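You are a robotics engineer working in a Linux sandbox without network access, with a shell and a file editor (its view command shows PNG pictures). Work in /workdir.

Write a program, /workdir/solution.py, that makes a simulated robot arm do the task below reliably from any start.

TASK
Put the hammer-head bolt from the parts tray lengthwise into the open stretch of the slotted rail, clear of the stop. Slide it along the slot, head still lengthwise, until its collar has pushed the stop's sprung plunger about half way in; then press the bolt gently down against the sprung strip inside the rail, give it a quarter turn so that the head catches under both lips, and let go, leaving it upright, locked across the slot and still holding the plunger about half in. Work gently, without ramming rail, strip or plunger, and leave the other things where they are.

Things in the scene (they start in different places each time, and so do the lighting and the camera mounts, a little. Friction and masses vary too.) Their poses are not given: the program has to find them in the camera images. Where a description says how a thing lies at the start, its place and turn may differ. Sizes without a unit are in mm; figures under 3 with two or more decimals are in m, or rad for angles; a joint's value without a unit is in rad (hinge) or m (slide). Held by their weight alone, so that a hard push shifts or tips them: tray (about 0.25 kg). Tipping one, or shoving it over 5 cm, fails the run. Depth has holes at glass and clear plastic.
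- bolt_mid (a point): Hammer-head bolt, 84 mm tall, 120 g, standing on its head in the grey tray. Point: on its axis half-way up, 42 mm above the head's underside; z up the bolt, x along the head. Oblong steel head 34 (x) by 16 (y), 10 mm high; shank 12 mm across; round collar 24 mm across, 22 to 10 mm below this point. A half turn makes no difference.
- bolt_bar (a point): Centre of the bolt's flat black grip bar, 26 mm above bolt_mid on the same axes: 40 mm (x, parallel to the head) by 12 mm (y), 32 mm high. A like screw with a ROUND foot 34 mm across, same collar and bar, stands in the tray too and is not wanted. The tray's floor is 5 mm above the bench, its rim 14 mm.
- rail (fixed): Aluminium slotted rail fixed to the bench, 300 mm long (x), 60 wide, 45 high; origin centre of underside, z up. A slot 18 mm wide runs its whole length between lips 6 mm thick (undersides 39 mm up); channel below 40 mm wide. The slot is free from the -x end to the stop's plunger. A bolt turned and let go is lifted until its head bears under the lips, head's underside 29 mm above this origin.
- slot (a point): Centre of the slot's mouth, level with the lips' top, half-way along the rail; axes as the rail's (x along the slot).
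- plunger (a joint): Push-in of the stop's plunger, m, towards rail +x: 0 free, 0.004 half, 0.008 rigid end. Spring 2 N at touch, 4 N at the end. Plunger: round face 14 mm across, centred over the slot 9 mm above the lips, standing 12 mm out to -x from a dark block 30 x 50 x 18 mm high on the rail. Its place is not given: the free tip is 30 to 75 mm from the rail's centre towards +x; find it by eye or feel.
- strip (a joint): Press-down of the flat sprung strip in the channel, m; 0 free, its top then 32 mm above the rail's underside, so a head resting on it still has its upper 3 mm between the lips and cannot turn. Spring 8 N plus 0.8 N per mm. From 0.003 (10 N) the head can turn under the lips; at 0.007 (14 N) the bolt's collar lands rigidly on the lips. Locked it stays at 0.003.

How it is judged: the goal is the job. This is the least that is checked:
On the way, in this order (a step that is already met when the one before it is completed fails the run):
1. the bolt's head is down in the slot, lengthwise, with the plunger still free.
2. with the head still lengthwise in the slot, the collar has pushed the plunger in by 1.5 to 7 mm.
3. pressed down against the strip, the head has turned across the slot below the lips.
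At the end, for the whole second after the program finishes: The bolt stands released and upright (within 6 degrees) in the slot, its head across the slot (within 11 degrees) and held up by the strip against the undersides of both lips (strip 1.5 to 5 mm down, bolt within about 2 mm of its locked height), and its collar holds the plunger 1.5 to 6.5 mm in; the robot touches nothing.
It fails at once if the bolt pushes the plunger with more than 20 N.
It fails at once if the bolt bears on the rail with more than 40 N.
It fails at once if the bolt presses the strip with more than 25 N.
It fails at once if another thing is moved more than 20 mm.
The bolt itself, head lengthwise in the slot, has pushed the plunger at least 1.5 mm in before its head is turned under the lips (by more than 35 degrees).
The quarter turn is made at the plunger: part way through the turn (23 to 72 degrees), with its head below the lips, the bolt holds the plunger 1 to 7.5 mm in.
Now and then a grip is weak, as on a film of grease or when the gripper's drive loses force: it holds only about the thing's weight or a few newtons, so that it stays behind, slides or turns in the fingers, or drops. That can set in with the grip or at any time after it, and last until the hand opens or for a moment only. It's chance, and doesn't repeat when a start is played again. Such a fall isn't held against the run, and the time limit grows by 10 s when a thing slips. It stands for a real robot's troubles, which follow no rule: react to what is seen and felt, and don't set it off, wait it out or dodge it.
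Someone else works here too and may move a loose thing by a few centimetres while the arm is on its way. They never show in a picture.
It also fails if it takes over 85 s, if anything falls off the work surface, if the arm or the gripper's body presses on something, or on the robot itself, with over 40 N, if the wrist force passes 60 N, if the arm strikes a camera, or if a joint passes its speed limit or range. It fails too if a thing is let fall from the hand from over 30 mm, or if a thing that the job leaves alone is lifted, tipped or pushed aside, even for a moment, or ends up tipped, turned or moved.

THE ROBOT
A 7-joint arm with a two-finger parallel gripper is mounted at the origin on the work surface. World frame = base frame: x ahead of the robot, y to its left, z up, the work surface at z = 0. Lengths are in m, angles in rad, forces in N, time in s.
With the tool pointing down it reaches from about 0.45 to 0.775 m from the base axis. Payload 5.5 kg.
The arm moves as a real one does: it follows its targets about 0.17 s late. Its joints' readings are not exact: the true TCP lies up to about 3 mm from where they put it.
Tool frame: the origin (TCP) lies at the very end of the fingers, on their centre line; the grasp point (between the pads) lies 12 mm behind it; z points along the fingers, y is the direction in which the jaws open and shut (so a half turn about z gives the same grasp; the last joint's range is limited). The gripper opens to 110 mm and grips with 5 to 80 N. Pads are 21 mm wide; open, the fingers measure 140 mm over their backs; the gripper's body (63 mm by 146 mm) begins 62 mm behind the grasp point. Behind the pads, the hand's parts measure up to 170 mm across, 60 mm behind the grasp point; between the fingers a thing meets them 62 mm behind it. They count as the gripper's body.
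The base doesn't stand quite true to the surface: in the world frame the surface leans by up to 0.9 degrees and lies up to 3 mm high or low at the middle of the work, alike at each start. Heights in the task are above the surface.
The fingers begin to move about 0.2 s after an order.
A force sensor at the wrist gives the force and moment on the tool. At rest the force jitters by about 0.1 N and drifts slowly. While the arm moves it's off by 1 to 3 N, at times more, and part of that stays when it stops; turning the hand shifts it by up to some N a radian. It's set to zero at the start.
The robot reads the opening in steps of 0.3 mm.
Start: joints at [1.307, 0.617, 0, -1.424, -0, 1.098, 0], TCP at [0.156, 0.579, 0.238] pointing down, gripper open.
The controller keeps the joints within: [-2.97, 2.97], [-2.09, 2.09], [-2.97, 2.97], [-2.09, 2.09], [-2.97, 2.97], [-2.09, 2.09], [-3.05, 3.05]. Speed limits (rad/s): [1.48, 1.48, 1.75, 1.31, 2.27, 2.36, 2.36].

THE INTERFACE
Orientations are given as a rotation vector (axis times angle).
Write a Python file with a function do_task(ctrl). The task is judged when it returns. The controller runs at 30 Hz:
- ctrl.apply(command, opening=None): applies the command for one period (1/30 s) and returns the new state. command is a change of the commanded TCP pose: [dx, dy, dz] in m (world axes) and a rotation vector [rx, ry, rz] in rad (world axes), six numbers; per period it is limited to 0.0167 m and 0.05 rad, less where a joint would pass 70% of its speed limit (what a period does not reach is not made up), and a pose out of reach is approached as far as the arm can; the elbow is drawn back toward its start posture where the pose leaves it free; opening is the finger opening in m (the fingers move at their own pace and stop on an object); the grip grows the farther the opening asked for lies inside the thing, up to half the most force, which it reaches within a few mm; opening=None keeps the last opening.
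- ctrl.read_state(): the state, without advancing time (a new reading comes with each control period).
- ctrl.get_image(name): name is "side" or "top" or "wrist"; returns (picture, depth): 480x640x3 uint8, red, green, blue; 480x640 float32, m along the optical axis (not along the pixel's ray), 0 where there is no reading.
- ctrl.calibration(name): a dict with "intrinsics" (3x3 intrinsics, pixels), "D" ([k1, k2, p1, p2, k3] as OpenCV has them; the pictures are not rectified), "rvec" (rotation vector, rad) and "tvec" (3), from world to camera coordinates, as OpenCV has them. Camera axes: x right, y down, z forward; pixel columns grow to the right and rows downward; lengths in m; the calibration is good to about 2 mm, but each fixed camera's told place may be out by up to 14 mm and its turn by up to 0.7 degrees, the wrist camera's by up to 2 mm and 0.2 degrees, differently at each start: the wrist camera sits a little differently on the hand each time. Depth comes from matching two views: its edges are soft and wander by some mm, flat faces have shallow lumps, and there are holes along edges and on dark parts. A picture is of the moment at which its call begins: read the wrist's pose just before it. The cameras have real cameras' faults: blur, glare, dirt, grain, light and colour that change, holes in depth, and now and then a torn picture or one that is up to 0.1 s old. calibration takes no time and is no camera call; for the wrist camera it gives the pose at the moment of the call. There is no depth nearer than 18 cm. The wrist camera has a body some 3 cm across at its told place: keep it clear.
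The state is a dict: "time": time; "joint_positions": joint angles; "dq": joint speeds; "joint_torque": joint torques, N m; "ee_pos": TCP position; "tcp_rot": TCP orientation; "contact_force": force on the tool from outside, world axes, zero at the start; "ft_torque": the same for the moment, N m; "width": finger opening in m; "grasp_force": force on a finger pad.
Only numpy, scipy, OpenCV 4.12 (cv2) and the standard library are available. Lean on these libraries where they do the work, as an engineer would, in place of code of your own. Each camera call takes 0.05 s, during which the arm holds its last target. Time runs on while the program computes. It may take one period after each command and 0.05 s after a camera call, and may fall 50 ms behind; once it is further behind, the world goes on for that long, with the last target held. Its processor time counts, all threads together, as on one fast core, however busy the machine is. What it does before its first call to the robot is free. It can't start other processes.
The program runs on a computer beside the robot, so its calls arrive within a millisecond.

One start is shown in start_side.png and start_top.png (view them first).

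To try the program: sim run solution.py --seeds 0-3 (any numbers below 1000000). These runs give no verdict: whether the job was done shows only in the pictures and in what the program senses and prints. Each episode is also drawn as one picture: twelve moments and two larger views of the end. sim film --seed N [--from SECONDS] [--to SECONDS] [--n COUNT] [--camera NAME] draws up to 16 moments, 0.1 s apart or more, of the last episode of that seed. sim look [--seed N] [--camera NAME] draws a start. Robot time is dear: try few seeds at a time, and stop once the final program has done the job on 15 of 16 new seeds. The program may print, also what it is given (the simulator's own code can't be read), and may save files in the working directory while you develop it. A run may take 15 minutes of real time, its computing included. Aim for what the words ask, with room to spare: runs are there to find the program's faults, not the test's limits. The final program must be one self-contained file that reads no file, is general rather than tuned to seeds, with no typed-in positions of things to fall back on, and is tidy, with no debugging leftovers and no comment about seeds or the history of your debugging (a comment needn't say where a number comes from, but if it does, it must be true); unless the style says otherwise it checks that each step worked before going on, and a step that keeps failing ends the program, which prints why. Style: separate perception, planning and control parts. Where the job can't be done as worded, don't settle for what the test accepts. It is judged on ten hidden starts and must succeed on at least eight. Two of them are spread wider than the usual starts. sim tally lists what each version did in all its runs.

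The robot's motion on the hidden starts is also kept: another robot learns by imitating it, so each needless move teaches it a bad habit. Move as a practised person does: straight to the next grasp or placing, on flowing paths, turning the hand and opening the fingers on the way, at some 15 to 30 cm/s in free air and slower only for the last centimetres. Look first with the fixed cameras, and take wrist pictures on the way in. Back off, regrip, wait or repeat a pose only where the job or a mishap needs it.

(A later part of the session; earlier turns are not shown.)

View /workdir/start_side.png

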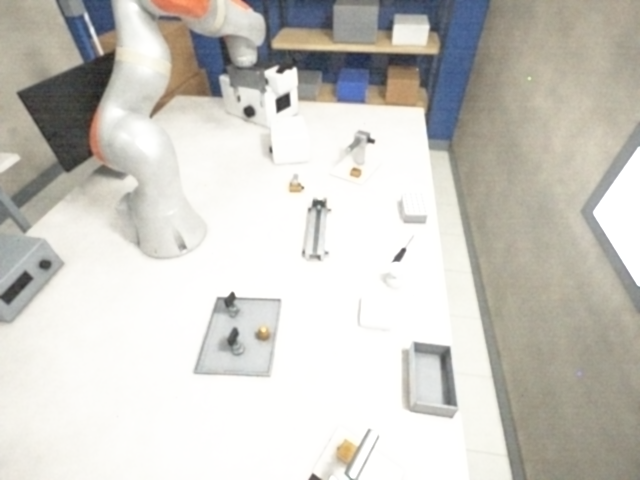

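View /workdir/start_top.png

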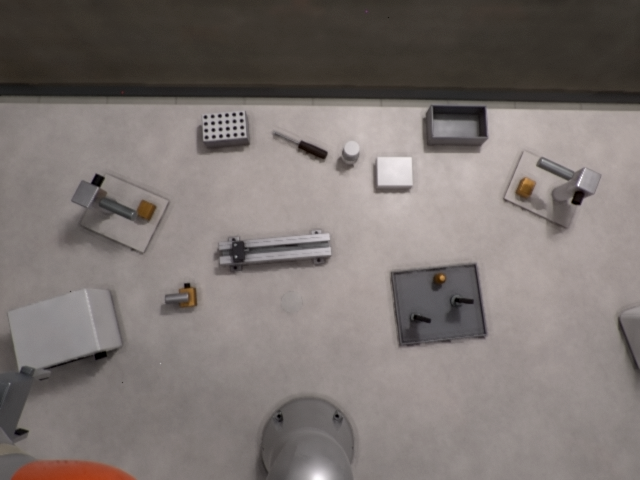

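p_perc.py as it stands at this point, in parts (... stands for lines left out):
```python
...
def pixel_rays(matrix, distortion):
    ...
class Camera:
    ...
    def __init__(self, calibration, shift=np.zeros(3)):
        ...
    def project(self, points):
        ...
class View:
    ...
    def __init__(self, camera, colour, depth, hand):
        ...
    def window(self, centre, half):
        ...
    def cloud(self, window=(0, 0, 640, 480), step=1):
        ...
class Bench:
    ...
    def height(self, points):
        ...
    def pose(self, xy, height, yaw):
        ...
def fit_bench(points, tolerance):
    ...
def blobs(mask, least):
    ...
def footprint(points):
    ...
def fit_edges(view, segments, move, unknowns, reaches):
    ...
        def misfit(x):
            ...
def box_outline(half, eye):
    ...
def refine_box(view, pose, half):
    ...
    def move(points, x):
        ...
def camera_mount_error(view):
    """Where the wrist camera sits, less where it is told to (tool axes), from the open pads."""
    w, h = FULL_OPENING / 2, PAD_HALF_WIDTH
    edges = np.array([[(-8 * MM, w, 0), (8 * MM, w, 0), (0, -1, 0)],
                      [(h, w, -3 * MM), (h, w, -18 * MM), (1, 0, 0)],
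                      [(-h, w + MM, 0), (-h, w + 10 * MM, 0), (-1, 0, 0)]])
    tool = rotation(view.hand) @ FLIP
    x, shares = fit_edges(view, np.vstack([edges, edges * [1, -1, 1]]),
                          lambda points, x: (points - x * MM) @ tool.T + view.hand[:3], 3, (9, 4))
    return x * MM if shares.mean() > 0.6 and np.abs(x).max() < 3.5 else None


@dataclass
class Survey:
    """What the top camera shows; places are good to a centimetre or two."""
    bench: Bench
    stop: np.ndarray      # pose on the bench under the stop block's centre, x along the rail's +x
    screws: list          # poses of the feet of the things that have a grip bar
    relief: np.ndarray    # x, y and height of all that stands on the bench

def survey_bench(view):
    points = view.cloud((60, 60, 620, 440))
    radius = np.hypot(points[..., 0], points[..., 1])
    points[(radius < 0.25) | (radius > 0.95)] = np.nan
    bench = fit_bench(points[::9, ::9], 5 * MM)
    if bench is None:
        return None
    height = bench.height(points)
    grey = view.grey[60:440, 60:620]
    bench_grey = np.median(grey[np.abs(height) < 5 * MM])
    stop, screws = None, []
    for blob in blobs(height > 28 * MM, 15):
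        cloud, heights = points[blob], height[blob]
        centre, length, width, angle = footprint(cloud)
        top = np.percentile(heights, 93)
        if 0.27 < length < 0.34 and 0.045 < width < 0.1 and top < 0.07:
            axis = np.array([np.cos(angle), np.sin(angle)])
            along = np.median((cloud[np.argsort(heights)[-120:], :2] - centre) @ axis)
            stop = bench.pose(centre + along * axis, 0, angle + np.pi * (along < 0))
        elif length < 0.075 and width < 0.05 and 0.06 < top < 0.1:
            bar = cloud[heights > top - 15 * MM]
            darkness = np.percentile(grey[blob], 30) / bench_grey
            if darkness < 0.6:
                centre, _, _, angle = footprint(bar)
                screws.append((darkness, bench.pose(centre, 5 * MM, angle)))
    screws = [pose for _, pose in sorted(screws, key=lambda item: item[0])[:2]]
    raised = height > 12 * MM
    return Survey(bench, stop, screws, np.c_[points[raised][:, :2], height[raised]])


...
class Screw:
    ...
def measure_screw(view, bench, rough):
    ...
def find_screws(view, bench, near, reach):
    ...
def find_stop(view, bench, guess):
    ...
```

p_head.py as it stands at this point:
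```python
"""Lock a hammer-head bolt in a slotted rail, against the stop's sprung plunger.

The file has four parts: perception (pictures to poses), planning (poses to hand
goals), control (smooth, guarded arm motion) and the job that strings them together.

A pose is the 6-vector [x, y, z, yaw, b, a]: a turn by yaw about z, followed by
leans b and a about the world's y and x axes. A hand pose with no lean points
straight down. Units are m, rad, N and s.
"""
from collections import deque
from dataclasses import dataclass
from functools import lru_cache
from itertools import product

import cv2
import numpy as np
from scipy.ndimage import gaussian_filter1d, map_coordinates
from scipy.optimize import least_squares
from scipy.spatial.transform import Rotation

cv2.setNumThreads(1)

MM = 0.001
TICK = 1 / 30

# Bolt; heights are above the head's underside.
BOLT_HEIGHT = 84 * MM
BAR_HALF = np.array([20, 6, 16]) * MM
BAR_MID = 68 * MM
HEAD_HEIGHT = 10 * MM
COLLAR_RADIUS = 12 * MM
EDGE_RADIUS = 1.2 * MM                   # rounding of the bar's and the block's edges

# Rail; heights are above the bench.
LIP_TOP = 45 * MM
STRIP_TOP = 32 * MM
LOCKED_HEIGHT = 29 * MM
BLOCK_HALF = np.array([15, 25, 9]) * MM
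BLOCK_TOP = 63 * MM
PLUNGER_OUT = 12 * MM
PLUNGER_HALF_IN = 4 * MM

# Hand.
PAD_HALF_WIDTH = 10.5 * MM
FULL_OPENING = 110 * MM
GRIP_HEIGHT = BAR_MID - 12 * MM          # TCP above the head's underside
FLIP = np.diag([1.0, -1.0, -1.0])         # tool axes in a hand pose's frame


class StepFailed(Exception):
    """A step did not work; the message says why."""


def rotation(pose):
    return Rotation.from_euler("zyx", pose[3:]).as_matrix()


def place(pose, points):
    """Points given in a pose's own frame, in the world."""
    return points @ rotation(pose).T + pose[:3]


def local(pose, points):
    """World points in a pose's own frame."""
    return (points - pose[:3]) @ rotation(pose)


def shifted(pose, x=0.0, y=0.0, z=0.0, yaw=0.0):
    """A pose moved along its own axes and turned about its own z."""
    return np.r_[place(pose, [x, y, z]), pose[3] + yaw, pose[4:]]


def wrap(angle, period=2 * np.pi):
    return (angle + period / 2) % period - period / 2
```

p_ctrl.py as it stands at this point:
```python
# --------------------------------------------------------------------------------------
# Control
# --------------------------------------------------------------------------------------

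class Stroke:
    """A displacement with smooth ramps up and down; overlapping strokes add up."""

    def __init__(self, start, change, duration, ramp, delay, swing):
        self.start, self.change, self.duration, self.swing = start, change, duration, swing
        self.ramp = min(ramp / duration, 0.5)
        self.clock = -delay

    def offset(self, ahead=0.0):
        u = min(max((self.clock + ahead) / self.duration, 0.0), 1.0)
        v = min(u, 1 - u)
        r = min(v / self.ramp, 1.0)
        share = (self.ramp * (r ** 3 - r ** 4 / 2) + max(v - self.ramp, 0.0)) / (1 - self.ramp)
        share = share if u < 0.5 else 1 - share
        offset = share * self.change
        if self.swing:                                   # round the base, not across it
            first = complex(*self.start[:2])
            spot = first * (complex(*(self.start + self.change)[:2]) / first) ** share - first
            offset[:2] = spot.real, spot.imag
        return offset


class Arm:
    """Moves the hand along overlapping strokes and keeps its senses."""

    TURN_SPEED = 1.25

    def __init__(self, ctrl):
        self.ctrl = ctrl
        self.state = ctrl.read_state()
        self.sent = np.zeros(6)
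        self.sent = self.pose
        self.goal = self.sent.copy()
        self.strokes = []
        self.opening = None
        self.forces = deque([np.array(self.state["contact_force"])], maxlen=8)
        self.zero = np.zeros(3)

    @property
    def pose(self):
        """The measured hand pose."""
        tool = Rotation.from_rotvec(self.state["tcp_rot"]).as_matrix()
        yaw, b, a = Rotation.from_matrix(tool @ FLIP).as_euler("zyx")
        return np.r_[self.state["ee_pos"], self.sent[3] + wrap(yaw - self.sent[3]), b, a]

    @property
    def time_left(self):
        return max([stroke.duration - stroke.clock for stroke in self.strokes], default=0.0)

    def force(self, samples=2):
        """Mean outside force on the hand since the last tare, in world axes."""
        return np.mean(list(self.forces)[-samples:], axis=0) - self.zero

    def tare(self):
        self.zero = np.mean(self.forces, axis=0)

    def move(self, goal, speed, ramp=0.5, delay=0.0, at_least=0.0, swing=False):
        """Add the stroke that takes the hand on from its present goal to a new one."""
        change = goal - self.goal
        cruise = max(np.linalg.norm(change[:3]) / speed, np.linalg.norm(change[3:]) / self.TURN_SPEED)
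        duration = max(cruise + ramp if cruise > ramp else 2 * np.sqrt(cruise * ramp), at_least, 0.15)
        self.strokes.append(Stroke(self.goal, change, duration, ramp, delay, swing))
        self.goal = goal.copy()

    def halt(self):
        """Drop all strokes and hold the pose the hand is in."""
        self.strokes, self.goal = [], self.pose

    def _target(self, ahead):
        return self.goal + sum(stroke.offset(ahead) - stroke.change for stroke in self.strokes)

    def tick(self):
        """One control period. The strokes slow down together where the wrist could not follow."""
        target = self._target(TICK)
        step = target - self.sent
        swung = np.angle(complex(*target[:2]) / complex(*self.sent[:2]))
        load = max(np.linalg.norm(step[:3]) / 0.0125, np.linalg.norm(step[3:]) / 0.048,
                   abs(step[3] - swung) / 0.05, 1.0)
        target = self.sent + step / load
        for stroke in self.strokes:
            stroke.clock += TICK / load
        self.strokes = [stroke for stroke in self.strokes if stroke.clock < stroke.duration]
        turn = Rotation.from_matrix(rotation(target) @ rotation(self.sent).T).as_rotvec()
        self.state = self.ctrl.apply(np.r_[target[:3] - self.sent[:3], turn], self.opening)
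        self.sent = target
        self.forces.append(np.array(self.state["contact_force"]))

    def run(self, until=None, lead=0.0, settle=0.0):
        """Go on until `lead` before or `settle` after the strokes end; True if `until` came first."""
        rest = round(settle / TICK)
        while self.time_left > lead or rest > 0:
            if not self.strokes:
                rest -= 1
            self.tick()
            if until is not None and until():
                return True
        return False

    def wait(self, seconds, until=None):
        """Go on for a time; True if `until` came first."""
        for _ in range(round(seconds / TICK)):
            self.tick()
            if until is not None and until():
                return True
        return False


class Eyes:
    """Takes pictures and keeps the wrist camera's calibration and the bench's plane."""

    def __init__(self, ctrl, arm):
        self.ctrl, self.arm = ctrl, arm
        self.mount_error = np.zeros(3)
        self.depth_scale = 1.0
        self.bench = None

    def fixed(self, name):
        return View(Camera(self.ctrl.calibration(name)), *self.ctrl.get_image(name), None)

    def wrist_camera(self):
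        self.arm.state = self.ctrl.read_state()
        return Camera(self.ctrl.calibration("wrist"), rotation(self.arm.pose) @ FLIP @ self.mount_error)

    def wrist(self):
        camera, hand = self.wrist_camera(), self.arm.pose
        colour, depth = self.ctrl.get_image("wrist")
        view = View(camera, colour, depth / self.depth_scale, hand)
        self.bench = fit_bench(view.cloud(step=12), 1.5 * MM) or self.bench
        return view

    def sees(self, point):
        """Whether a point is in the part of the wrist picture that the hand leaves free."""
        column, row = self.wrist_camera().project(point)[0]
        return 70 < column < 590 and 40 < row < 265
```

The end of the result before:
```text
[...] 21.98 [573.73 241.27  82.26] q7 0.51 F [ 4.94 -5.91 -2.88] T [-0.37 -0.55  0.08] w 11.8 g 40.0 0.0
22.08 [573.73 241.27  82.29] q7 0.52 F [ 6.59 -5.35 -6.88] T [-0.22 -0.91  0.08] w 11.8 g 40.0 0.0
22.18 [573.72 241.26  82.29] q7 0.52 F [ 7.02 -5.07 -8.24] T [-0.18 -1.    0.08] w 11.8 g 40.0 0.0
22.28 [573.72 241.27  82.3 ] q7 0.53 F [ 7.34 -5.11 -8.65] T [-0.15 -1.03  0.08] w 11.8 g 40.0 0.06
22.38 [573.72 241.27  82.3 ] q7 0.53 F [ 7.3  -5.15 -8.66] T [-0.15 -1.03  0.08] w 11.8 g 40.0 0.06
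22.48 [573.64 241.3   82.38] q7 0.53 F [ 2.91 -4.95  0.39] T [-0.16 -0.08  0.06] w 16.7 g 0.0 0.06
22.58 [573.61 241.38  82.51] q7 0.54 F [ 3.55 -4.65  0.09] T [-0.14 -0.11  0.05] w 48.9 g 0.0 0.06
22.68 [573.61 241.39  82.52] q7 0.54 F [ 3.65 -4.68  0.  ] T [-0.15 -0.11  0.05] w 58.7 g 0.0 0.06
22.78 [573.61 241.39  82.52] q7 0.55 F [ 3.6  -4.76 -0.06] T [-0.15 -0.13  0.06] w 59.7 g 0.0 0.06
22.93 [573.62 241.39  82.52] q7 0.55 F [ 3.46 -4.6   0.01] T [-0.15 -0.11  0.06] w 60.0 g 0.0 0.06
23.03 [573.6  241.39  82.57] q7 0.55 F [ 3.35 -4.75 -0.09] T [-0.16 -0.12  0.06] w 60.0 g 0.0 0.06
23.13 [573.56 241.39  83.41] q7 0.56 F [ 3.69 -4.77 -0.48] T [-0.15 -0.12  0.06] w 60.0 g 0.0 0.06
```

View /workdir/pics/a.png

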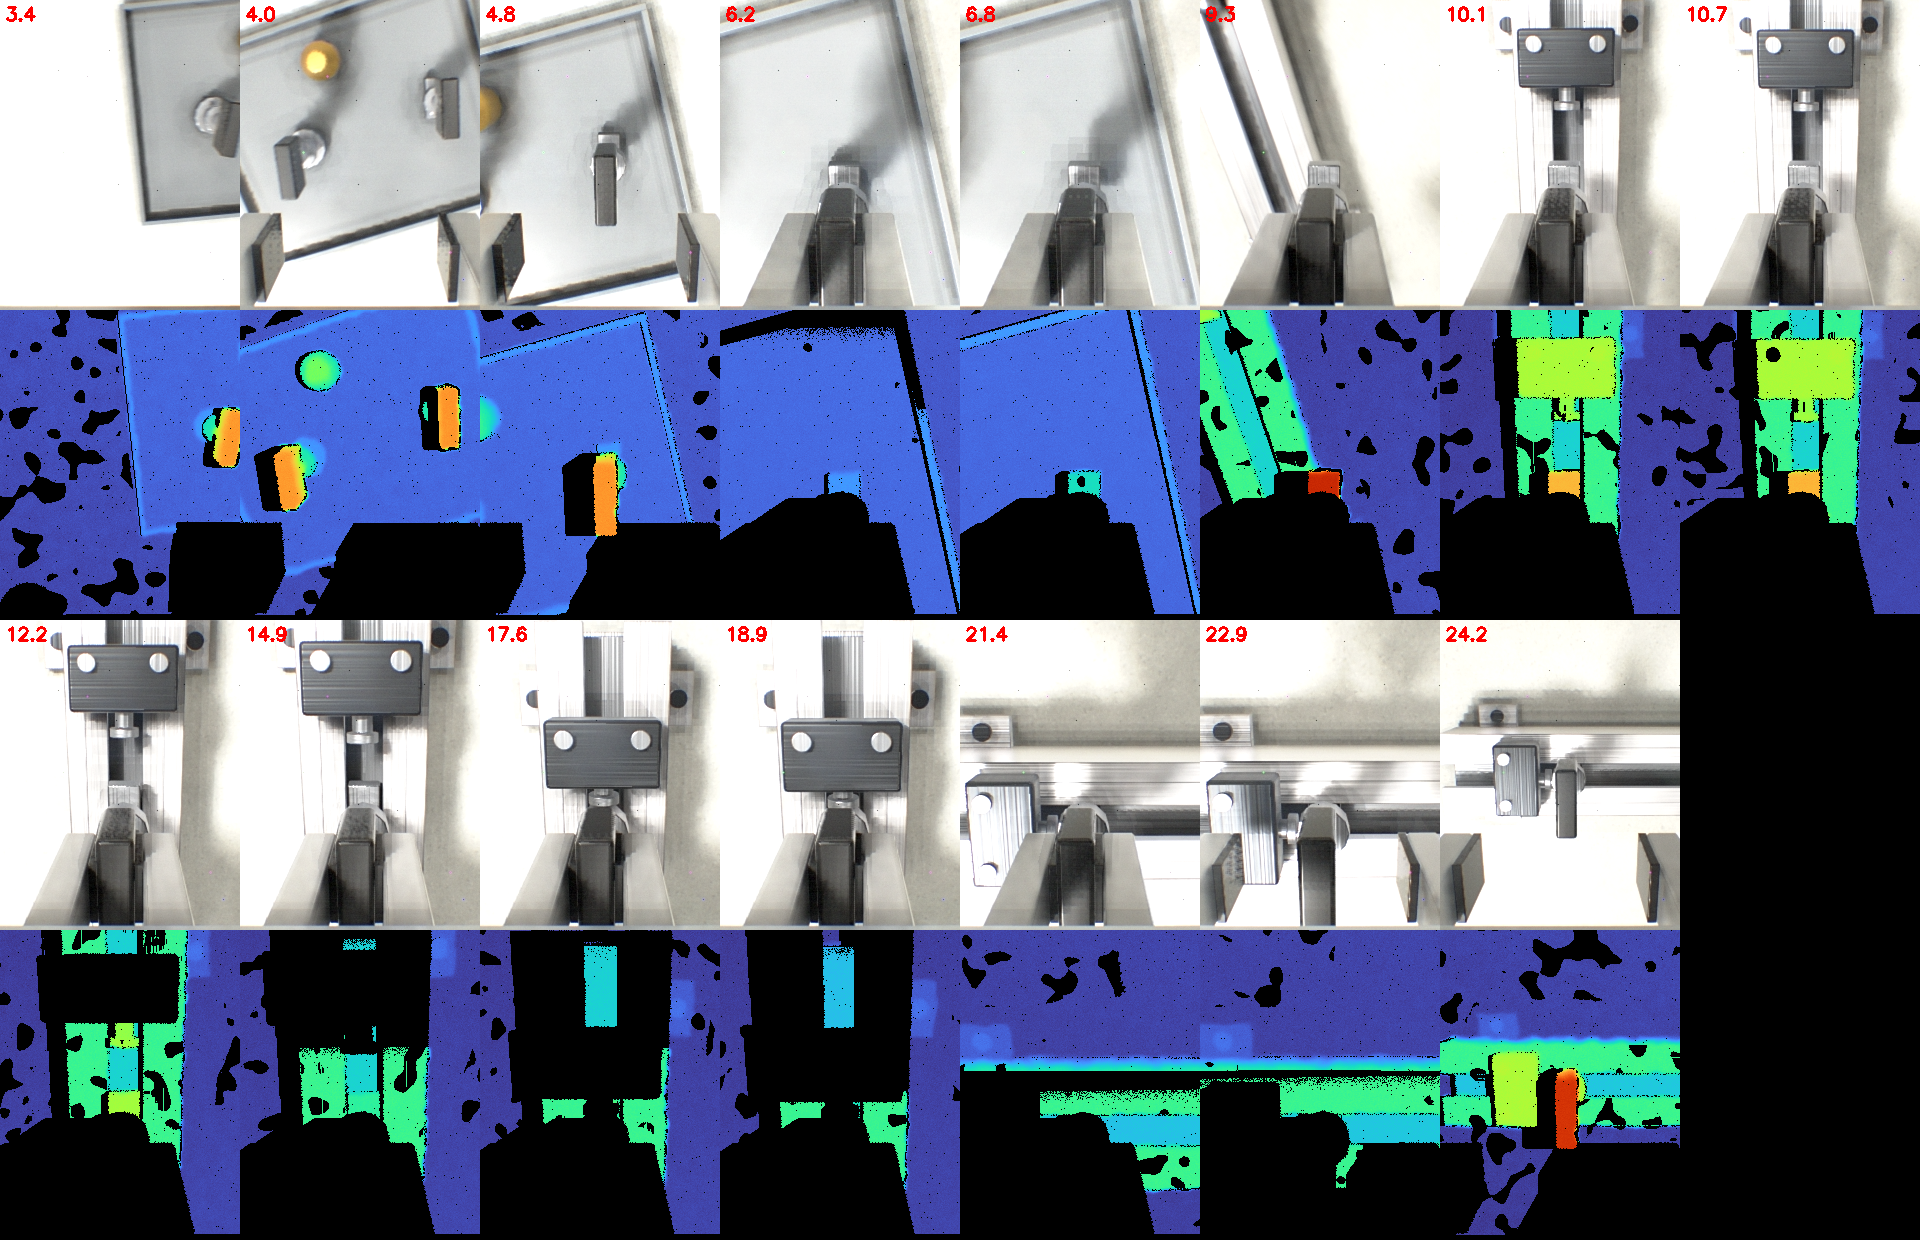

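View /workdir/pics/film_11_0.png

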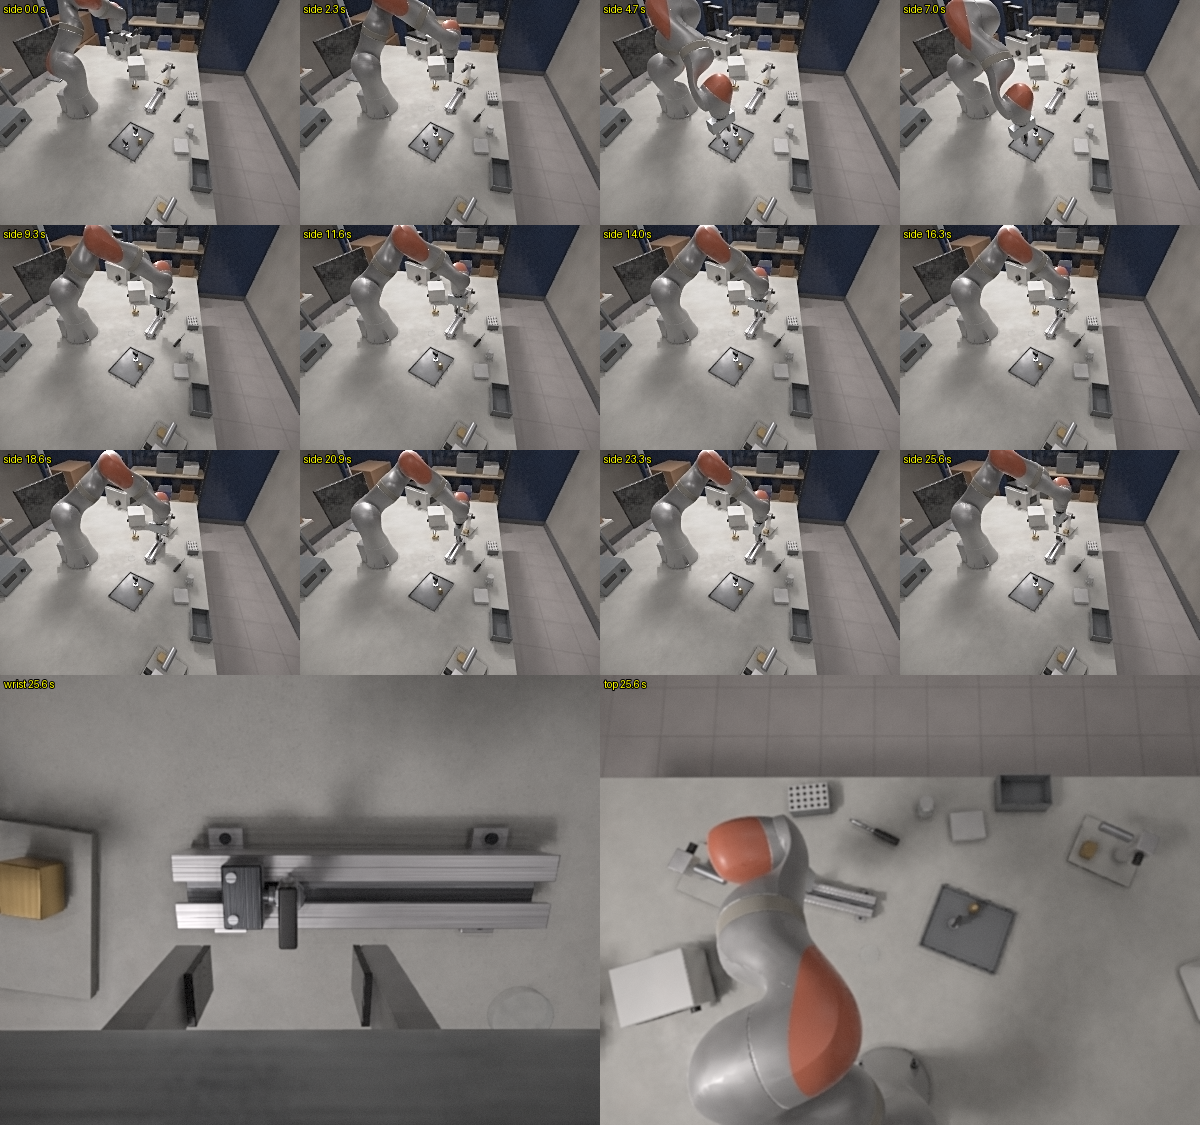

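```bash
cd /workdir; python3 - <<'E'
p=open('p_perc.py').read()
p=p.replace('''    relief: np.ndarray    # x, y and height of all that stands on the bench
''','').replace('''    raised = height > 12 * MM
    return Survey(bench, stop, screws, np.c_[points[raised][:, :2], height[raised]])''','''    return Survey(bench, stop, screws) if stop is not None and screws else None''')
p=p.replace("    screws: list          # poses of the feet of the things that have a grip bar","    screws: list          # foot poses of the things that have a grip bar")
p+='''def sag_in_hand(view):
    """How far the held bolt has slid down, from the depth of its head's near end."""
    level = HEAD_HEIGHT - GRIP_HEIGHT
    end = place(view.hand, np.array([-13 * MM, 0, level]))
    points = view.cloud(view.window(end, np.array([2.5, 2.5, 0]) * MM)).reshape(-1, 3)
    points = points[np.isfinite(points[:, 2])]
    return level - np.median(local(view.hand, points)[:, 2]) if len(points) > 15 else 0.0


'''
open('p_perc.py','w').write(p)
h=open('p_head.py').read()
h=h.replace('''class StepFailed(Exception):
    """A step did not work; the message says why."""
''','''class Mishap(Exception):
    """A step did not work, but the job can go on from where the bolt now is."""


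class GiveUp(Exception):
    """The job cannot go on; the message says why."""
''')
h=h.replace("FLIP = ","SENSOR_LEVER = 0.215                     # from the force sensor down to the held bolt's collar\nFLIP = ")
open('p_head.py','w').write(h)
c=open('p_ctrl.py').read()
c=c.replace('''        self.forces = deque([np.array(self.state["contact_force"])], maxlen=8)
        self.zero = np.zeros(3)
''','''        self.wrenches = deque([np.zeros(6)], maxlen=6)
        self.zero = np.zeros(6)
''')
a=c.index("    def force(self"); b=c.index("    def move(")
c=c[:a]+'''    @property
    def holds(self):
        """Whether there is something between the closed fingers."""
        return self.state["width"] > 8 * MM

    def wrench(self, samples=1):
        """Mean outside force and moment on the hand since the last tare, in world axes."""
        return np.mean(list(self.wrenches)[-samples:], axis=0) - self.zero

    def tare(self):
        self.zero = np.mean(self.wrenches, axis=0)

'''+c[b:]
c=c.replace('''        self.forces.append(np.array(self.state["contact_force"]))''','''        self.wrenches.append(np.r_[self.state["contact_force"], self.state["ft_torque"]])''')
c=c.replace('''    TURN_SPEED = 1.25

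''','').replace("at_least=0.0, swing=False):","at_least=0.0, spin=1.25, swing=False):").replace("self.TURN_SPEED","spin")
c=c.replace('''    def _target(''','''    def coast(self):
        """Drop all strokes and let the hand glide to the last target sent."""
        self.strokes, self.goal = [], self.sent.copy()

    def _target(''')
c=c.replace('''

class Eyes''','''
    def feel_down(self, threshold):
        """Follow the strokes until something pushes the hand up; halts there and tells if so."""
        touched = self.run(until=lambda: self.wrench()[2] > threshold, settle=0.2)
        if touched:
            self.halt()
        return touched

    def grip(self):
        """Close the fingers; returns the opening at which they gripped firmly, or None."""
        self.opening = 0.0
        firm = self.wait(1.0, until=lambda: self.state["grasp_force"] > 25)
        self.wait(0.07)
        return self.state["width"] if firm else None

    def release(self, opening):
        """Open the fingers and wait until they are clear of what they held."""
        self.opening = opening
        clear = min(self.state["width"] + 12 * MM, opening - 2 * MM)
        self.wait(1.0, until=lambda: self.state["width"] > clear)


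class Eyes''')
open('p_ctrl.py','w').write(c)
E
cat > p_plan.py <<'E'
# --------------------------------------------------------------------------------------
# Planning
# --------------------------------------------------------------------------------------

LOOK_HEIGHT = 0.21               # TCP above the bench when the tray comes into view
HOVER_HEIGHT = 0.15              # TCP above a bolt's foot: its bar is still in depth range
CARRY_HEIGHT = 0.11              # head above the bench: clears the other screw
AIM_HEIGHT = 0.068               # head above the bench for the last look at the stop
ENTRY = -28 * MM                 # collar short of the plunger's tip where the head goes in
GLIDE = 0.8 * MM                 # head above the strip while it slides
PRESS = 4.7 * MM                 # between 3 mm (free to turn) and 7 mm (collar on the lips)
EASED = 3.7 * MM                 # nearly up to the lips, so that letting go is soft
WRIST_RANGE = 2.8


def neutral_yaw(spot):
    """The hand's yaw over a spot with the last joint at zero."""
    return np.arctan2(spot[1], spot[0]) - np.pi


def reachable_yaw(yaw, spot, wanted, period=np.pi):
    """Of the yaws that are a period apart, the one in the wrist's range that is nearest a wanted one."""
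    neutral = neutral_yaw(spot)
    options = neutral + wrap(yaw - neutral, period) + period * np.array([0, -1, 1])
    options = options[np.abs(options - neutral) <= max(WRIST_RANGE, abs(options[0] - neutral))]
    return options[np.abs(options - wanted).argmin()]


def hand_over(foot, height, wanted_yaw):
    """The hand pose on a screw's axis, jaws across its bar."""
    pose = shifted(foot, z=height)
    pose[3] = reachable_yaw(foot[3], foot, wanted_yaw)
    return pose


def viewpoint(bench, spot, height, yaw):
    """The hand pose from which the wrist camera has a spot in clear view."""
    return shifted(bench.pose(spot[:2], height, yaw), x=0.035)


class Slot:
    """Places in the slot: `push` is the collar's way past the free plunger's tip."""

    def __init__(self, stop):
        self.stop = stop
        self.origin = shifted(stop, x=-BLOCK_HALF[0] - PLUNGER_OUT - COLLAR_RADIUS)
        # Lengthwise, with the wrist camera on the stop's side.
        self.yaw = reachable_yaw(stop[3] + np.pi, stop, 0.0, 2 * np.pi)

    def hand(self, push, height, yaw=None, side=0.0):
        """The hand pose that puts the held bolt's underside at a height above the bench."""
        pose = shifted(self.origin, push, side, height + GRIP_HEIGHT)
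        pose[3] = self.yaw if yaw is None else yaw
        return pose

    def held_at(self, hand):
        """Push, side and height of the bolt held by a hand."""
        return local(self.origin, hand[:3]) - [0, 0, GRIP_HEIGHT]

    def twist(self, yaw):
        """How far a bar or hand is turned from lengthwise, 0 to a quarter turn."""
        return abs(wrap(yaw - self.yaw, np.pi))

    def across_yaw(self, yaw):
        """Where the quarter turn ends: on the way it has begun, else toward the wrist's middle."""
        wanted = yaw if self.twist(yaw) > np.radians(8) else neutral_yaw(self.stop)
        options = yaw + wrap(self.yaw + np.pi / 2 - yaw, np.pi) + np.pi * np.array([0, -1, 1])
        options = options[np.abs(options - yaw) < np.radians(100)]
        return options[np.abs(options - wanted).argmin()]

    def contains(self, bolt):
        push, side, _ = local(self.origin, bolt.pose[:3])
        return -0.22 < push < 0.015 and abs(side) < 8 * MM and 22 * MM < bolt.height < 37 * MM

    def shortfall(self, bolt):
        """What keeps a bolt from being locked as wanted, or None."""
        push = local(self.origin, bolt.pose[:3])[0]
        if not self.contains(bolt):
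            return "the bolt is not in the slot"
        if self.twist(bolt.pose[3]) < np.radians(83):
            return "the head is not across the slot"
        if abs(bolt.height - LOCKED_HEIGHT) > 1.8 * MM:
            return "the head does not bear under the lips"
        if abs(push - PLUNGER_HALF_IN) > 1.7 * MM:
            return f"the plunger is {push / MM:.1f} mm in"
        return None


E
cat > p_job.py <<'E'
# --------------------------------------------------------------------------------------
# The job
# --------------------------------------------------------------------------------------

class Job:
    ATTEMPTS = 6
    APPROACH_OPENING = 60 * MM
    GRASP_OPENING = 32 * MM

    def __init__(self, ctrl):
        self.arm = Arm(ctrl)
        self.eyes = Eyes(ctrl, self.arm)
        self.slot = None
        self.last_place = None       # where the bolt was last seen or held

    def run(self):
        survey = self.look_round()
        bolt = self.fly_to_tray(survey)
        for _ in range(self.ATTEMPTS):
            trouble = None
            try:
                self.work_on(bolt)
            except Mishap as mishap:
                trouble = str(mishap)
            bolt = self.let_go_and_look()
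            shortfall = self.slot.shortfall(bolt)
            if shortfall is None:
                return
            trouble = trouble or shortfall
            print(f"{self.arm.state['time']:.1f} s: {trouble}; taking the bolt again")
        raise GiveUp(f"the bolt is not locked after {self.ATTEMPTS} attempts: {trouble}")

    def work_on(self, bolt):
        """All the steps that are left, from wherever the bolt stands."""
        bolt = self.reach_for(bolt)
        self.take_hold()
        if not self.slot.contains(bolt):
            self.lift(bolt)
            self.carry()
            rest = self.seat()
        else:
            rest = self.slot.held_at(self.arm.goal)[2]
        if self.slot.twist(self.arm.goal[3]) < np.radians(8):
            push = self.slide(rest)
        else:
            rest, push = rest + STRIP_TOP - LOCKED_HEIGHT, PLUNGER_HALF_IN
        self.press(rest)
        self.turn(push, rest)

    # -- finding things ------------------------------------------------------------------

    def look_round(self):
        """Find rail and screws from above, and calibrate the wrist camera on the open fingers."""
        best = None
        for _ in range(4):
            best = survey_bench(self.eyes.fixed("top")) or best
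            if best is not None and len(best.screws) == 2:
                break
        if best is None:
            raise GiveUp("the top camera does not show the rail and a screw")
        self.eyes.bench, self.slot = best.bench, Slot(best.stop)
        for _ in range(4):
            error = camera_mount_error(self.eyes.wrist())
            if error is not None:
                self.eyes.mount_error = error
                break
        return best

    def fly_to_tray(self, survey):
        """Head for the screws, and tell the bolt from the other as soon as they are in view."""
        arm, eyes = self.arm, self.eyes
        middle = np.mean(survey.screws, axis=0)
        yaw = np.mean([reachable_yaw(foot[3], foot, self.slot.yaw) for foot in survey.screws])
        arm.move(viewpoint(survey.bench, middle, LOOK_HEIGHT, yaw), 0.27, ramp=0.7, swing=True)
        arm.run(until=lambda: arm.time_left < 1.5 and all(
            eyes.sees(foot[:3]) and eyes.sees(foot[:3] + [0, 0, BOLT_HEIGHT]) for foot in survey.screws))
        for tries in range(8):
            screws = find_screws(eyes.wrist(), eyes.bench, middle, 0.16)
            DBG('tray', screws)
            bolt = max(screws, key=lambda screw: screw.oblong, default=None)
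            if bolt is not None and bolt.oblong > 0.35:
                eyes.depth_scale *= np.mean([screw.tallness for screw in screws]) / BOLT_HEIGHT
                return bolt
            if tries in (3, 5):                          # a foot is hidden: look from another side
                yaw += 0.8 * np.sign(neutral_yaw(middle) - yaw if tries == 3 else 1)
                arm.move(viewpoint(survey.bench, middle, LOOK_HEIGHT + 0.03, yaw), 0.15)
                arm.run()
            arm.wait(0.2)
        raise GiveUp("no screw in the tray shows a hammer head")

    def sight_bolt(self, near, reach, view=None):
        """The standing hammer-head bolt near a place, from a wrist picture, or None."""
        screws = find_screws(view or self.eyes.wrist(), self.eyes.bench, near, reach)
        DBG('sight', screws)
        screws = [screw for screw in screws if screw.oblong > -0.3 or self.slot.contains(screw)]
        return min(screws, key=lambda screw: np.linalg.norm(screw.pose[:2] - near[:2]), default=None)

    def sight_stop(self, view):
        """Update the slot from a wrist picture; returns how far that moved it, or None."""
        found = find_stop(view, self.eyes.bench, self.slot.stop)
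        if found is None:
            DBG('no stop')
            return None
        stop, block_top = found
        self.eyes.depth_scale *= block_top / BLOCK_TOP
        before, self.slot = self.slot, Slot(stop)
        DBG('stop', local(before.origin, self.slot.origin[:3])*1e3, np.degrees(stop[3]), block_top*1e3, before.held_at(view.hand)*1e3)
        return np.linalg.norm(self.slot.hand(ENTRY, 0)[:2] - before.hand(ENTRY, 0)[:2])

    def let_go_and_look(self):
        """Open the hand, draw it up and see where the bolt stands."""
        arm, eyes = self.arm, self.eyes
        arm.release(self.APPROACH_OPENING)
        near = self.last_place
        if np.linalg.norm(arm.goal[:2] - near[:2]) < 0.015:
            height = max(eyes.bench.height(near[:3]) + HOVER_HEIGHT - eyes.bench.height(arm.goal[:3]), 0)
            arm.move(shifted(arm.goal, z=height), 0.16, ramp=0.4)
            arm.run(settle=0.1)
            for _ in range(3):
                view = eyes.wrist()
                bolt = self.sight_bolt(near, 0.04, view)
                if bolt is not None:
                    if self.slot.contains(bolt):
                        self.sight_stop(view)
                        DBG('FINAL', local(self.slot.origin, bolt.pose[:3])*1e3, bolt.height*1e3, np.degrees(self.slot.twist(bolt.pose[3])))
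                    return bolt
                arm.wait(0.1)
        return self.search(near)

    def search(self, near):
        raise GiveUp("lost")

    # -- picking up ----------------------------------------------------------------------

    def reach_for(self, bolt):
        """Bring the open fingers round the bar, following the bolt in wrist pictures."""
        arm = self.arm
        arm.opening = self.APPROACH_OPENING
        wanted = arm.goal[3] if self.slot.contains(bolt) else self.slot.yaw
        for _ in range(3):
            arm.move(hand_over(bolt.pose, HOVER_HEIGHT, wanted), 0.2, at_least=arm.time_left)
            wanted = arm.goal[3]
            if arm.time_left > 0.6:
                arm.run(lead=0.5)
                bolt = self.sight_bolt(bolt.pose, 0.07) or bolt
                arm.move(hand_over(bolt.pose, HOVER_HEIGHT, wanted), 0.1, ramp=0.3, at_least=arm.time_left)
            arm.run(lead=0.15)
            arm.move(hand_over(bolt.pose, GRIP_HEIGHT, wanted), 0.11)
            arm.wait(0.43)
            seen = self.sight_bolt(bolt.pose, 0.07)
            off = np.inf if seen is None else np.linalg.norm(seen.pose[:2] - bolt.pose[:2])
            bolt = seen or bolt
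            self.last_place = bolt.pose
            if off < 8 * MM:
                break
            arm.coast()
        else:
            raise Mishap("the bolt is not where it was seen")
        arm.move(hand_over(bolt.pose, GRIP_HEIGHT, wanted), 0.04, ramp=0.2)
        arm.opening = self.GRASP_OPENING
        arm.tare()
        if arm.run(until=lambda: arm.wrench()[2] > 7):
            arm.halt()
            raise Mishap("a finger landed on something")
        return bolt

    def take_hold(self):
        """Close on the bar; a grip that does not come up to force is made once more."""
        self.arm.wait(0.07)
        self.arm.tare()
        width = self.arm.grip()
        if width is None and self.arm.holds:
            self.arm.release(self.GRASP_OPENING)
            width = self.arm.grip()
        if width is None or abs(width - 2 * BAR_HALF[1]) > 2 * MM:
            raise Mishap("the fingers have no firm hold of the bar")

    def lift(self, bolt):
        """Start upward and check on the way that the bolt comes along."""
        arm = self.arm
        start = arm.goal
        arm.move(shifted(start, z=12 * MM), 0.04, ramp=0.25)
        arm.move(shifted(start, z=max(CARRY_HEIGHT - bolt.height, 0.05)), 0.18, ramp=0.45, delay=0.4)
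        arm.wait(0.5)
        sag = sag_in_hand(self.eyes.wrist())
        DBG('lift', sag*1e3, (arm.pose[2]-start[2])*1e3)
        if sag < 3 * MM and not arm.run(until=lambda: not arm.holds, lead=0.45):
            return
        arm.halt()
        arm.wait(0.3)
        if arm.holds:
            gap = arm.goal[2] - start[2] - sag_in_hand(self.eyes.wrist())
            arm.tare()
            arm.move(shifted(arm.goal, z=-max(gap - MM, 0)), 0.02, ramp=0.2)
            arm.feel_down(4)
        raise Mishap("the bolt stayed behind in the fingers")

    # -- into the slot -------------------------------------------------------------------

    def keep_going(self, seconds):
        """Go on for a time with the bolt in the air, and stop if it drops."""
        arm = self.arm
        trail = deque([arm.pose], maxlen=3)
        dropped = arm.wait(seconds, until=lambda: trail.append(arm.pose) or not arm.holds)
        self.last_place = shifted(trail[0], z=-GRIP_HEIGHT)
        if dropped:
            arm.coast()
            raise Mishap("the bolt fell from the fingers")

    def carry(self):
        """Swing over to the slot and come down toward it, until two pictures agree on the stop."""
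        arm, eyes = self.arm, self.eyes
        over = self.slot.hand(ENTRY, AIM_HEIGHT)
        arm.move(np.r_[over[:2], arm.goal[2], over[3:]], 0.25, ramp=0.6, swing=True)
        arrival = arm.time_left
        arm.move(over, 0.1, delay=max(arrival - 0.6, 0), at_least=1.3)
        self.keep_going(arrival - 0.45)
        self.sight_stop(eyes.wrist())
        arm.move(self.slot.hand(ENTRY, AIM_HEIGHT), 0.1, ramp=0.3, at_least=0.5)
        self.keep_going(0.75)
        sure = 0
        for _ in range(10):
            moved = self.sight_stop(eyes.wrist())
            if moved is not None:
                arm.move(self.slot.hand(ENTRY, AIM_HEIGHT), 0.05, ramp=0.2, at_least=0.3)
                sure += 1
                if sure >= 2 and moved < 0.6 * MM:
                    return
            self.keep_going(0.13)
        raise GiveUp("the wrist camera does not show the stop clearly")

    def seat(self):
        """Lower the head into the slot until it feels the strip; returns the height of that."""
        arm, slot = self.arm, self.slot
        arm.tare()
        for side in np.array([0, 1, -1, 2, -2]) * MM:
            arm.move(slot.hand(ENTRY, LIP_TOP + 4 * MM, side=side), 0.05, ramp=0.25)
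            arm.move(slot.hand(ENTRY, STRIP_TOP - 3 * MM, side=side), 0.013, ramp=0.2,
                     delay=max(arm.time_left - 0.2, 0) + 0.4 * (side != 0))
            touched = arm.feel_down(4)
            height = slot.held_at(arm.pose)[2]
            DBG('touch', touched, height*1e3, arm.wrench()[:3])
            self.last_place = shifted(slot.origin, x=ENTRY, z=STRIP_TOP)
            if not touched or not arm.holds:
                raise Mishap("the bolt gave way in the fingers at the strip")
            if height < STRIP_TOP + 2.5 * MM:
                self.slot = Slot(shifted(slot.stop, y=side))
                return height
            if height - sag_in_hand(self.eyes.wrist()) < STRIP_TOP + 6 * MM:
                self.unload()
                raise Mishap("the bolt has slid down in the fingers")
        raise GiveUp("the head keeps landing on the lips")

    # -- locking -------------------------------------------------------------------------

    def plunger_force(self, samples=1):
        """The push on the collar along the slot; the moment shows it more finely than the force."""
        return self.arm.wrench(samples)[3:] @ rotation(self.slot.stop)[:, 1] / SENSOR_LEVER

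    def unload(self):
        """Rise until the strip no longer pushes on the bolt."""
        arm = self.arm
        arm.move(shifted(arm.goal, z=PRESS + MM), 0.008, ramp=0.1)
        arm.run(until=lambda: arm.wrench()[2] < 1.5, settle=0.2)
        arm.halt()

    def back_off(self, why):
        """Leave the bolt where it can stand by itself, off the plunger if lengthwise, and raise."""
        arm, slot = self.arm, self.slot
        arm.halt()
        push, _, height = slot.held_at(arm.goal)
        if slot.twist(arm.goal[3]) < np.radians(20):
            lengthwise = arm.goal[3] + wrap(slot.yaw - arm.goal[3], np.pi)
            arm.move(slot.hand(push, height, lengthwise), 0.01, ramp=0.2, spin=0.5)
            arm.run(settle=0.1)
            self.unload()
            push = min(push - 6 * MM, -8 * MM)
            arm.move(slot.hand(push, slot.held_at(arm.goal)[2], lengthwise), 0.02, ramp=0.2)
            arm.run(settle=0.1)
        self.last_place = shifted(slot.origin, x=push, z=STRIP_TOP)
        raise Mishap(why)

    def slide(self, rest):
        """Slide up to the plunger and push it half way in from where it is felt; returns the push."""
        arm, slot = self.arm, self.slot
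        yaw = arm.goal[3] + wrap(slot.yaw - arm.goal[3], np.pi)
        height = rest + GLIDE
        arm.move(slot.hand(slot.held_at(arm.goal)[0], height, yaw), 0.02, ramp=0.1)
        arm.move(slot.hand(-5 * MM, height, yaw), 0.04, ramp=0.3, delay=0.1, at_least=0.6)
        arm.move(slot.hand(PLUNGER_HALF_IN, height, yaw), 0.009, ramp=0.2, delay=arm.time_left - 0.25)

        def strained():
            return np.linalg.norm(arm.wrench(2)[:2]) > 9

        if arm.wait(0.55, until=strained):
            self.back_off("the head jams in the slot")
        arm.tare()
        felt = arm.run(until=lambda: self.plunger_force() > 1.1 or strained(), settle=0.2)
        touch = slot.held_at(arm.pose)[0] - 0.2 * MM         # it is felt within the last period
        DBG('plunger', felt, touch*1e3)
        if not felt or abs(touch) > 2 * MM:
            self.back_off("the plunger is not felt where the collar should meet it")
        push = touch + PLUNGER_HALF_IN
        arm.move(slot.hand(push, height, yaw), 0.009, ramp=0.1)
        jammed = arm.run(until=strained, settle=0.1)
        DBG('pushed', self.plunger_force(3), arm.wrench(3)@np.kron(np.eye(2),rotation(slot.stop)))
        if jammed or not 2.1 < self.plunger_force(3) < 5.5:
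            self.back_off("the plunger does not push back as it should")
        return push

    def press(self, rest):
        """Press the head down against the strip until it is below the lips."""
        arm, slot = self.arm, self.slot
        push, side, start = slot.held_at(arm.goal)
        loaded = min(start, rest) - 1.2 * MM

        def amiss():
            force = arm.wrench(2)[2]
            return force > 19 or (force < 6 and slot.held_at(arm.pose)[2] < loaded)

        arm.move(slot.hand(push, rest - PRESS, arm.goal[3], side), 0.009, ramp=0.2)
        bad = arm.run(until=amiss, settle=0.17)
        DBG('pressed', bad, arm.wrench(3)@np.kron(np.eye(2),rotation(slot.stop)))
        if bad or arm.wrench(3)[2] < 9:
            self.back_off("the bolt does not hold the strip down")

    def turn(self, push, rest):
        """Turn the pressed head across the slot and ease it up toward the lips."""
        arm, slot = self.arm, self.slot
        across = slot.across_yaw(arm.goal[3])
        arm.move(slot.hand(push, rest - PRESS, across), 0.008, ramp=0.45, spin=1.0)
        arm.move(slot.hand(push, rest - EASED, across), 0.005, ramp=0.15, delay=max(arm.time_left - 0.25, 0))

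        def amiss():
            wrench = arm.wrench(2)
            return not 6 < wrench[2] < 20 or np.linalg.norm(wrench[:2]) > 22 or abs(wrench[5]) > 0.3

        bad = arm.run(until=amiss, settle=0.07)
        DBG('turned', bad, np.degrees(slot.twist(arm.pose[3])), arm.wrench(3)@np.kron(np.eye(2),rotation(slot.stop)))
        if bad:
            self.back_off("the head does not turn freely under the lips")
        self.last_place = shifted(slot.origin, x=push, z=LOCKED_HEIGHT)


def do_task(ctrl):
    try:
        Job(ctrl).run()
        print("Done: the bolt is locked across the slot and holds the plunger about half in.")
    except GiveUp as reason:
        print(f"Stopped: {reason}.")
E
cat >> rec.py <<'E'
def DBG(tag,*a):
    import sys
    t=sys._getframe(1).f_locals['self'].arm.state['time']
    a=[[(np.r_[s.pose[:3]*1e3,np.degrees(s.pose[3])].round(1),round(s.oblong,2),round(s.tallness*1e3,1)) for s in x] if isinstance(x,list) else round(x,2) if isinstance(x,float) else x for x in a]
    print('%.2f'%t,tag,*[str(x).replace('array','') for x in a])
E
cat > mk.sh <<'E'
cat p_head.py p_perc.py p_plan.py p_ctrl.py p_job.py > all.py; cat all.py rec.py > dev.py; grep -v '^ *DBG(' all.py > solution.py
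E
sh mk.sh; sim run dev.py --seeds 2-5
```

```text
seed 2: ran (25.68 s, 0.05 s of it while the program computed)
  peaks (forces smoothed over 0.04 s; joint_speed as a share of its limit): {'wrist_N': 11.4, 'joint_speed': 0.45}
  printed:
    3.92 tray [(([ 496.9, -141.8,    5.3,  121.9]), -0.92, 83.3), (([ 544.9, -250.6,    6.9,   10.4]), 0.92, 83.4)]
    4.67 sight [(([ 543.5, -251.9,    4.9,    9.4]), 0.9, 84.2)]
    5.48 sight [(([ 544. , -250.8,    5. ,    9.4]), 0.77, 84.1)]
    7.40 lift -0.22 8.45
    9.75 stop [-3.31 10.89 -9.  ] 78.73 63.36 [-99.84 -27.69 103.88]
    10.53 stop [ 0.12 -0.67  1.73] 78.44 63.03 [-28.2   -0.31  82.31]
    10.72 stop [0.09 0.02 0.1 ] 78.41 63.05 [-28.15   0.49  73.81]
    12.90 touch True 30.3 [-1.75 -0.34  8.02]
    14.40 plunger True -0.58
    14.93 pushed 2.92 [-2.34 -0.25  0.38 -0.03  0.63 -0.01]
    15.93 pressed False [-3.31  2.18 11.71  0.48  0.92  0.  ]
    18.13 turned False 89.78 [-3.62  1.06 10.24  0.11  0.77  0.03]
    19.53 sight [(([592.6, 202.5,  28. , 167.2]), 0.58, 83.6)]
    19.53 stop [0.1  0.68 0.38] 78.34 63.01 [  3.48  -0.07 121.83]
    19.53 FINAL [ 2.04 -1.59 28.74] 28.75 88.91
    19.5 s: the plunger is 2.0 mm in; taking the bolt again
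    20.05 sight [(([592.6, 202.5,  28. , 166.9]), 0.56, 83.5)]
    22.03 pressed False [-2.93  2.04 10.49  0.46  0.51 -0.01]
    22.97 turned False 89.96 [-4.75 -1.25  9.06 -0.26  1.   -0.01]
    24.33 sight [(([591.5, 203.3,  27.9, 167.2]), 0.58, 83.4)]
    24.33 stop [0.08 0.31 0.02] 78.21 62.97 [  4.06  -0.1  121.45]
    24.33 FINAL [ 2.59 -0.67 28.68] 28.65 89.04
    Done: the bolt is locked across the slot and holds the plunger about half in.
    /workdir/data/run_20890_8198.pkl
seed 3: ran (20.93 s)
  peaks (forces smoothed over 0.04 s; joint_speed as a share of its limit): {'wrist_N': 11.48, 'joint_speed': 0.37}
  printed:
    3.93 tray [(([ 483.6, -445.3,    7.7,  135.9]), -0.94, 83.2), (([ 489.2, -364.6,    7. ,  143.5]), 0.93, 83.2)]
    4.35 sight [(([ 487.7, -364. ,    4.7,  143.4]), 0.38, 84.3)]
    5.20 sight [(([ 487.7, -364.1,    5.3,  142.3]), 0.82, 84.4)]
    7.12 lift -0.09 8.46
    9.77 no stop
    10.55 stop [11.46  0.65 -7.79] 92.66 63.56 [-28.39  -0.01  83.3 ]
    10.73 stop [-0.15  0.03  1.96] 92.61 63.05 [-38.72  -0.63  84.29]
    12.95 touch True 29.96 [-1.22  0.06  7.51]
    14.48 plunger True -0.28
    14.98 pushed 2.92 [-2.39  0.12  0.33 -0.03  0.63  0.  ]
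    15.98 pressed False [-3.39  1.92 11.83  0.52  0.8   0.01]
    18.18 turned False 89.78 [-3.83 -0.45 10.17  0.05  0.61  0.03]
    19.58 sight [(([555.9, 178.5,  27.8,   1.6]), 0.61, 83.8)]
    19.58 stop [ 0.79 -0.56  0.44] 92.8 62.9 [  3.76  -0.09 121.79]
    19.58 FINAL [ 2.38 -0.47 28.78] 28.69 88.82
    Done: the bolt is locked across the slot and holds the plunger about half in.
    /workdir/data/run_20885_8195.pkl
seed 4: ran (26.0 s, 0.05 s of it while the program computed)
  peaks (forces smoothed over 0.04 s; joint_speed as a share of its limit): {'wrist_N': 11.21, 'joint_speed': 0.39}
  printed:
    4.08 tray [(([ 470. , -354.4,    6.7,  178.2]), 0.08, 83.6), (([ 464.4, -440.2,    7.4,  171.6]), -0.94, 83.5)]
    4.33 tray [(([ 463.7, -439.9,    7.6,  172.1]), -0.94, 83.6), (([ 468.4, -353.4,    6.6,  182.8]), 0.68, 83.6)]
    4.78 sight [(([ 469. , -353.3,    5.3,  179.2]), 0.94, 84.1)]
    5.60 sight [(([ 469.1, -353.8,    5.7,  178.8]), 0.72, 84.1)]
    7.52 lift -0.12 8.45
    9.97 no stop
    10.75 stop [ 1.31 -7.41  8.34] 78.42 63.38 [-28.29   0.02  88.53]
    10.93 stop [ 0.06 -0.    1.24] 78.41 62.99 [-29.52   7.12  70.56]
    13.08 touch True 30.61 [-0.99  0.81  7.96]
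    14.62 plunger True -0.33
    15.12 pushed 2.95 [-3.11 -0.29  0.49 -0.03  0.63  0.  ]
    16.12 pressed False [-3.53  2.36 11.55  0.56  0.82  0.  ]
    18.32 turned False 89.78 [0.   0.18 9.45 0.12 0.57 0.04]
    19.72 sight [(([693.3,  77.1,  28.9, 168.6]), 0.18, 83.8)]
    19.72 stop [0.79 0.94 0.29] 78.19 63.07 [  3.7   -0.08 121.88]
    19.72 FINAL [ 2.19 -1.32 28.64] 28.72 89.63
    19.7 s: the plunger is 2.2 mm in; taking the bolt again
    20.20 sight [(([694.9,  76.3,  29.1, 164.6]), 0.51, 83.7)]
    22.18 pressed False [-1.77  1.84 10.37  0.51  0.46  0.01]
    23.28 turned False 89.95 [-4.   -1.77  9.13 -0.32  0.91 -0.  ]
    24.65 sight [(([692.1,  78.6,  29.1, 168.8]), 0.44, 83.5)]
    24.65 stop [-0.06 -0.3   0.24] 78.45 63.01 [  4.03  -0.1  121.48]
    24.65 FINAL [ 3.47  0.5  28.64] 28.65 89.64
    Done: the bolt is locked across the slot and holds the plunger about half in.
    /workdir/data/run_20892_8197.pkl
seed 5: ran (26.5 s)
  peaks (forces smoothed over 0.04 s; joint_speed as a share of its limit): {'wrist_N': 10.95, 'joint_speed': 0.39}
  printed:
    4.50 tray [(([ 546.8, -258.8,    4.8,   86.7]), -0.89, 84.0), (([ 522. , -378.3,    6.1,   27.5]), 0.85, 84.0)]
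    5.08 sight [(([ 521.8, -378.2,    5.9,   27.7]), 0.92, 83.8)]
    5.93 sight [(([ 521.5, -377.9,    6.2,   26.4]), 0.87, 84.0)]
    7.85 lift -0.03 8.44
    10.60 no stop
    11.38 stop [-1.12 -1.16  4.51] 83.76 63.31 [-28.28  -0.05  87.28]
    11.57 stop [ 0.04 -0.12  1.07] 83.99 63.03 [-27.18   0.57  73.66]
    13.72 touch True 30.64 [-1.46 -0.55  7.99]
    15.25 plunger True -0.31
    15.75 pushed 2.95 [-2.64  0.07  0.39  0.    0.63 -0.  ]
    16.75 pressed False [-3.39  1.74 11.52  0.43  0.78  0.  ]
    18.95 turned False 89.78 [-3.   -2.51 10.07 -0.1   0.69  0.09]
    20.35 sight [(([673.3, 157.5,  28.3, 173.2]), 0.73, 83.4)]
    20.35 stop [0.6  0.84 0.25] 84.0 62.93 [  3.72  -0.08 121.87]
    20.35 FINAL [ 2.14 -1.97 28.78] 28.72 89.21
    20.4 s: the plunger is 2.1 mm in; taking the bolt again
    20.83 sight [(([673.4, 157.6,  28.1, 173. ]), 0.58, 83.9)]
    22.82 pressed False [-2.03  2.07 10.16  0.44  0.48  0.01]
    23.78 turned False 89.97 [-4.41 -1.14  8.53 -0.26  0.96 -0.01]
    25.15 sight [(([671.8, 158.4,  28.1, 172.7]), 0.67, 83.6)]
    25.15 stop [-0.   -0.19 -0.24] 84.31 63.06 [  4.03  -0.11 121.45]
    25.15 FINAL [ 2.83 -0.2  28.81] 28.87 88.39
    Done: the bolt is locked across the slot and holds the plunger about half in.
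    /workdir/data/run_20891_8200.pkl
seed 2 drawn, picture: /workdir/pics/film_15_2.png
seed 3 drawn, picture: /workdir/pics/film_15_3.png
seed 4 drawn, picture: /workdir/pics/film_15_4.png
seed 5 drawn, picture: /workdir/pics/film_15_5.png
4 run
```

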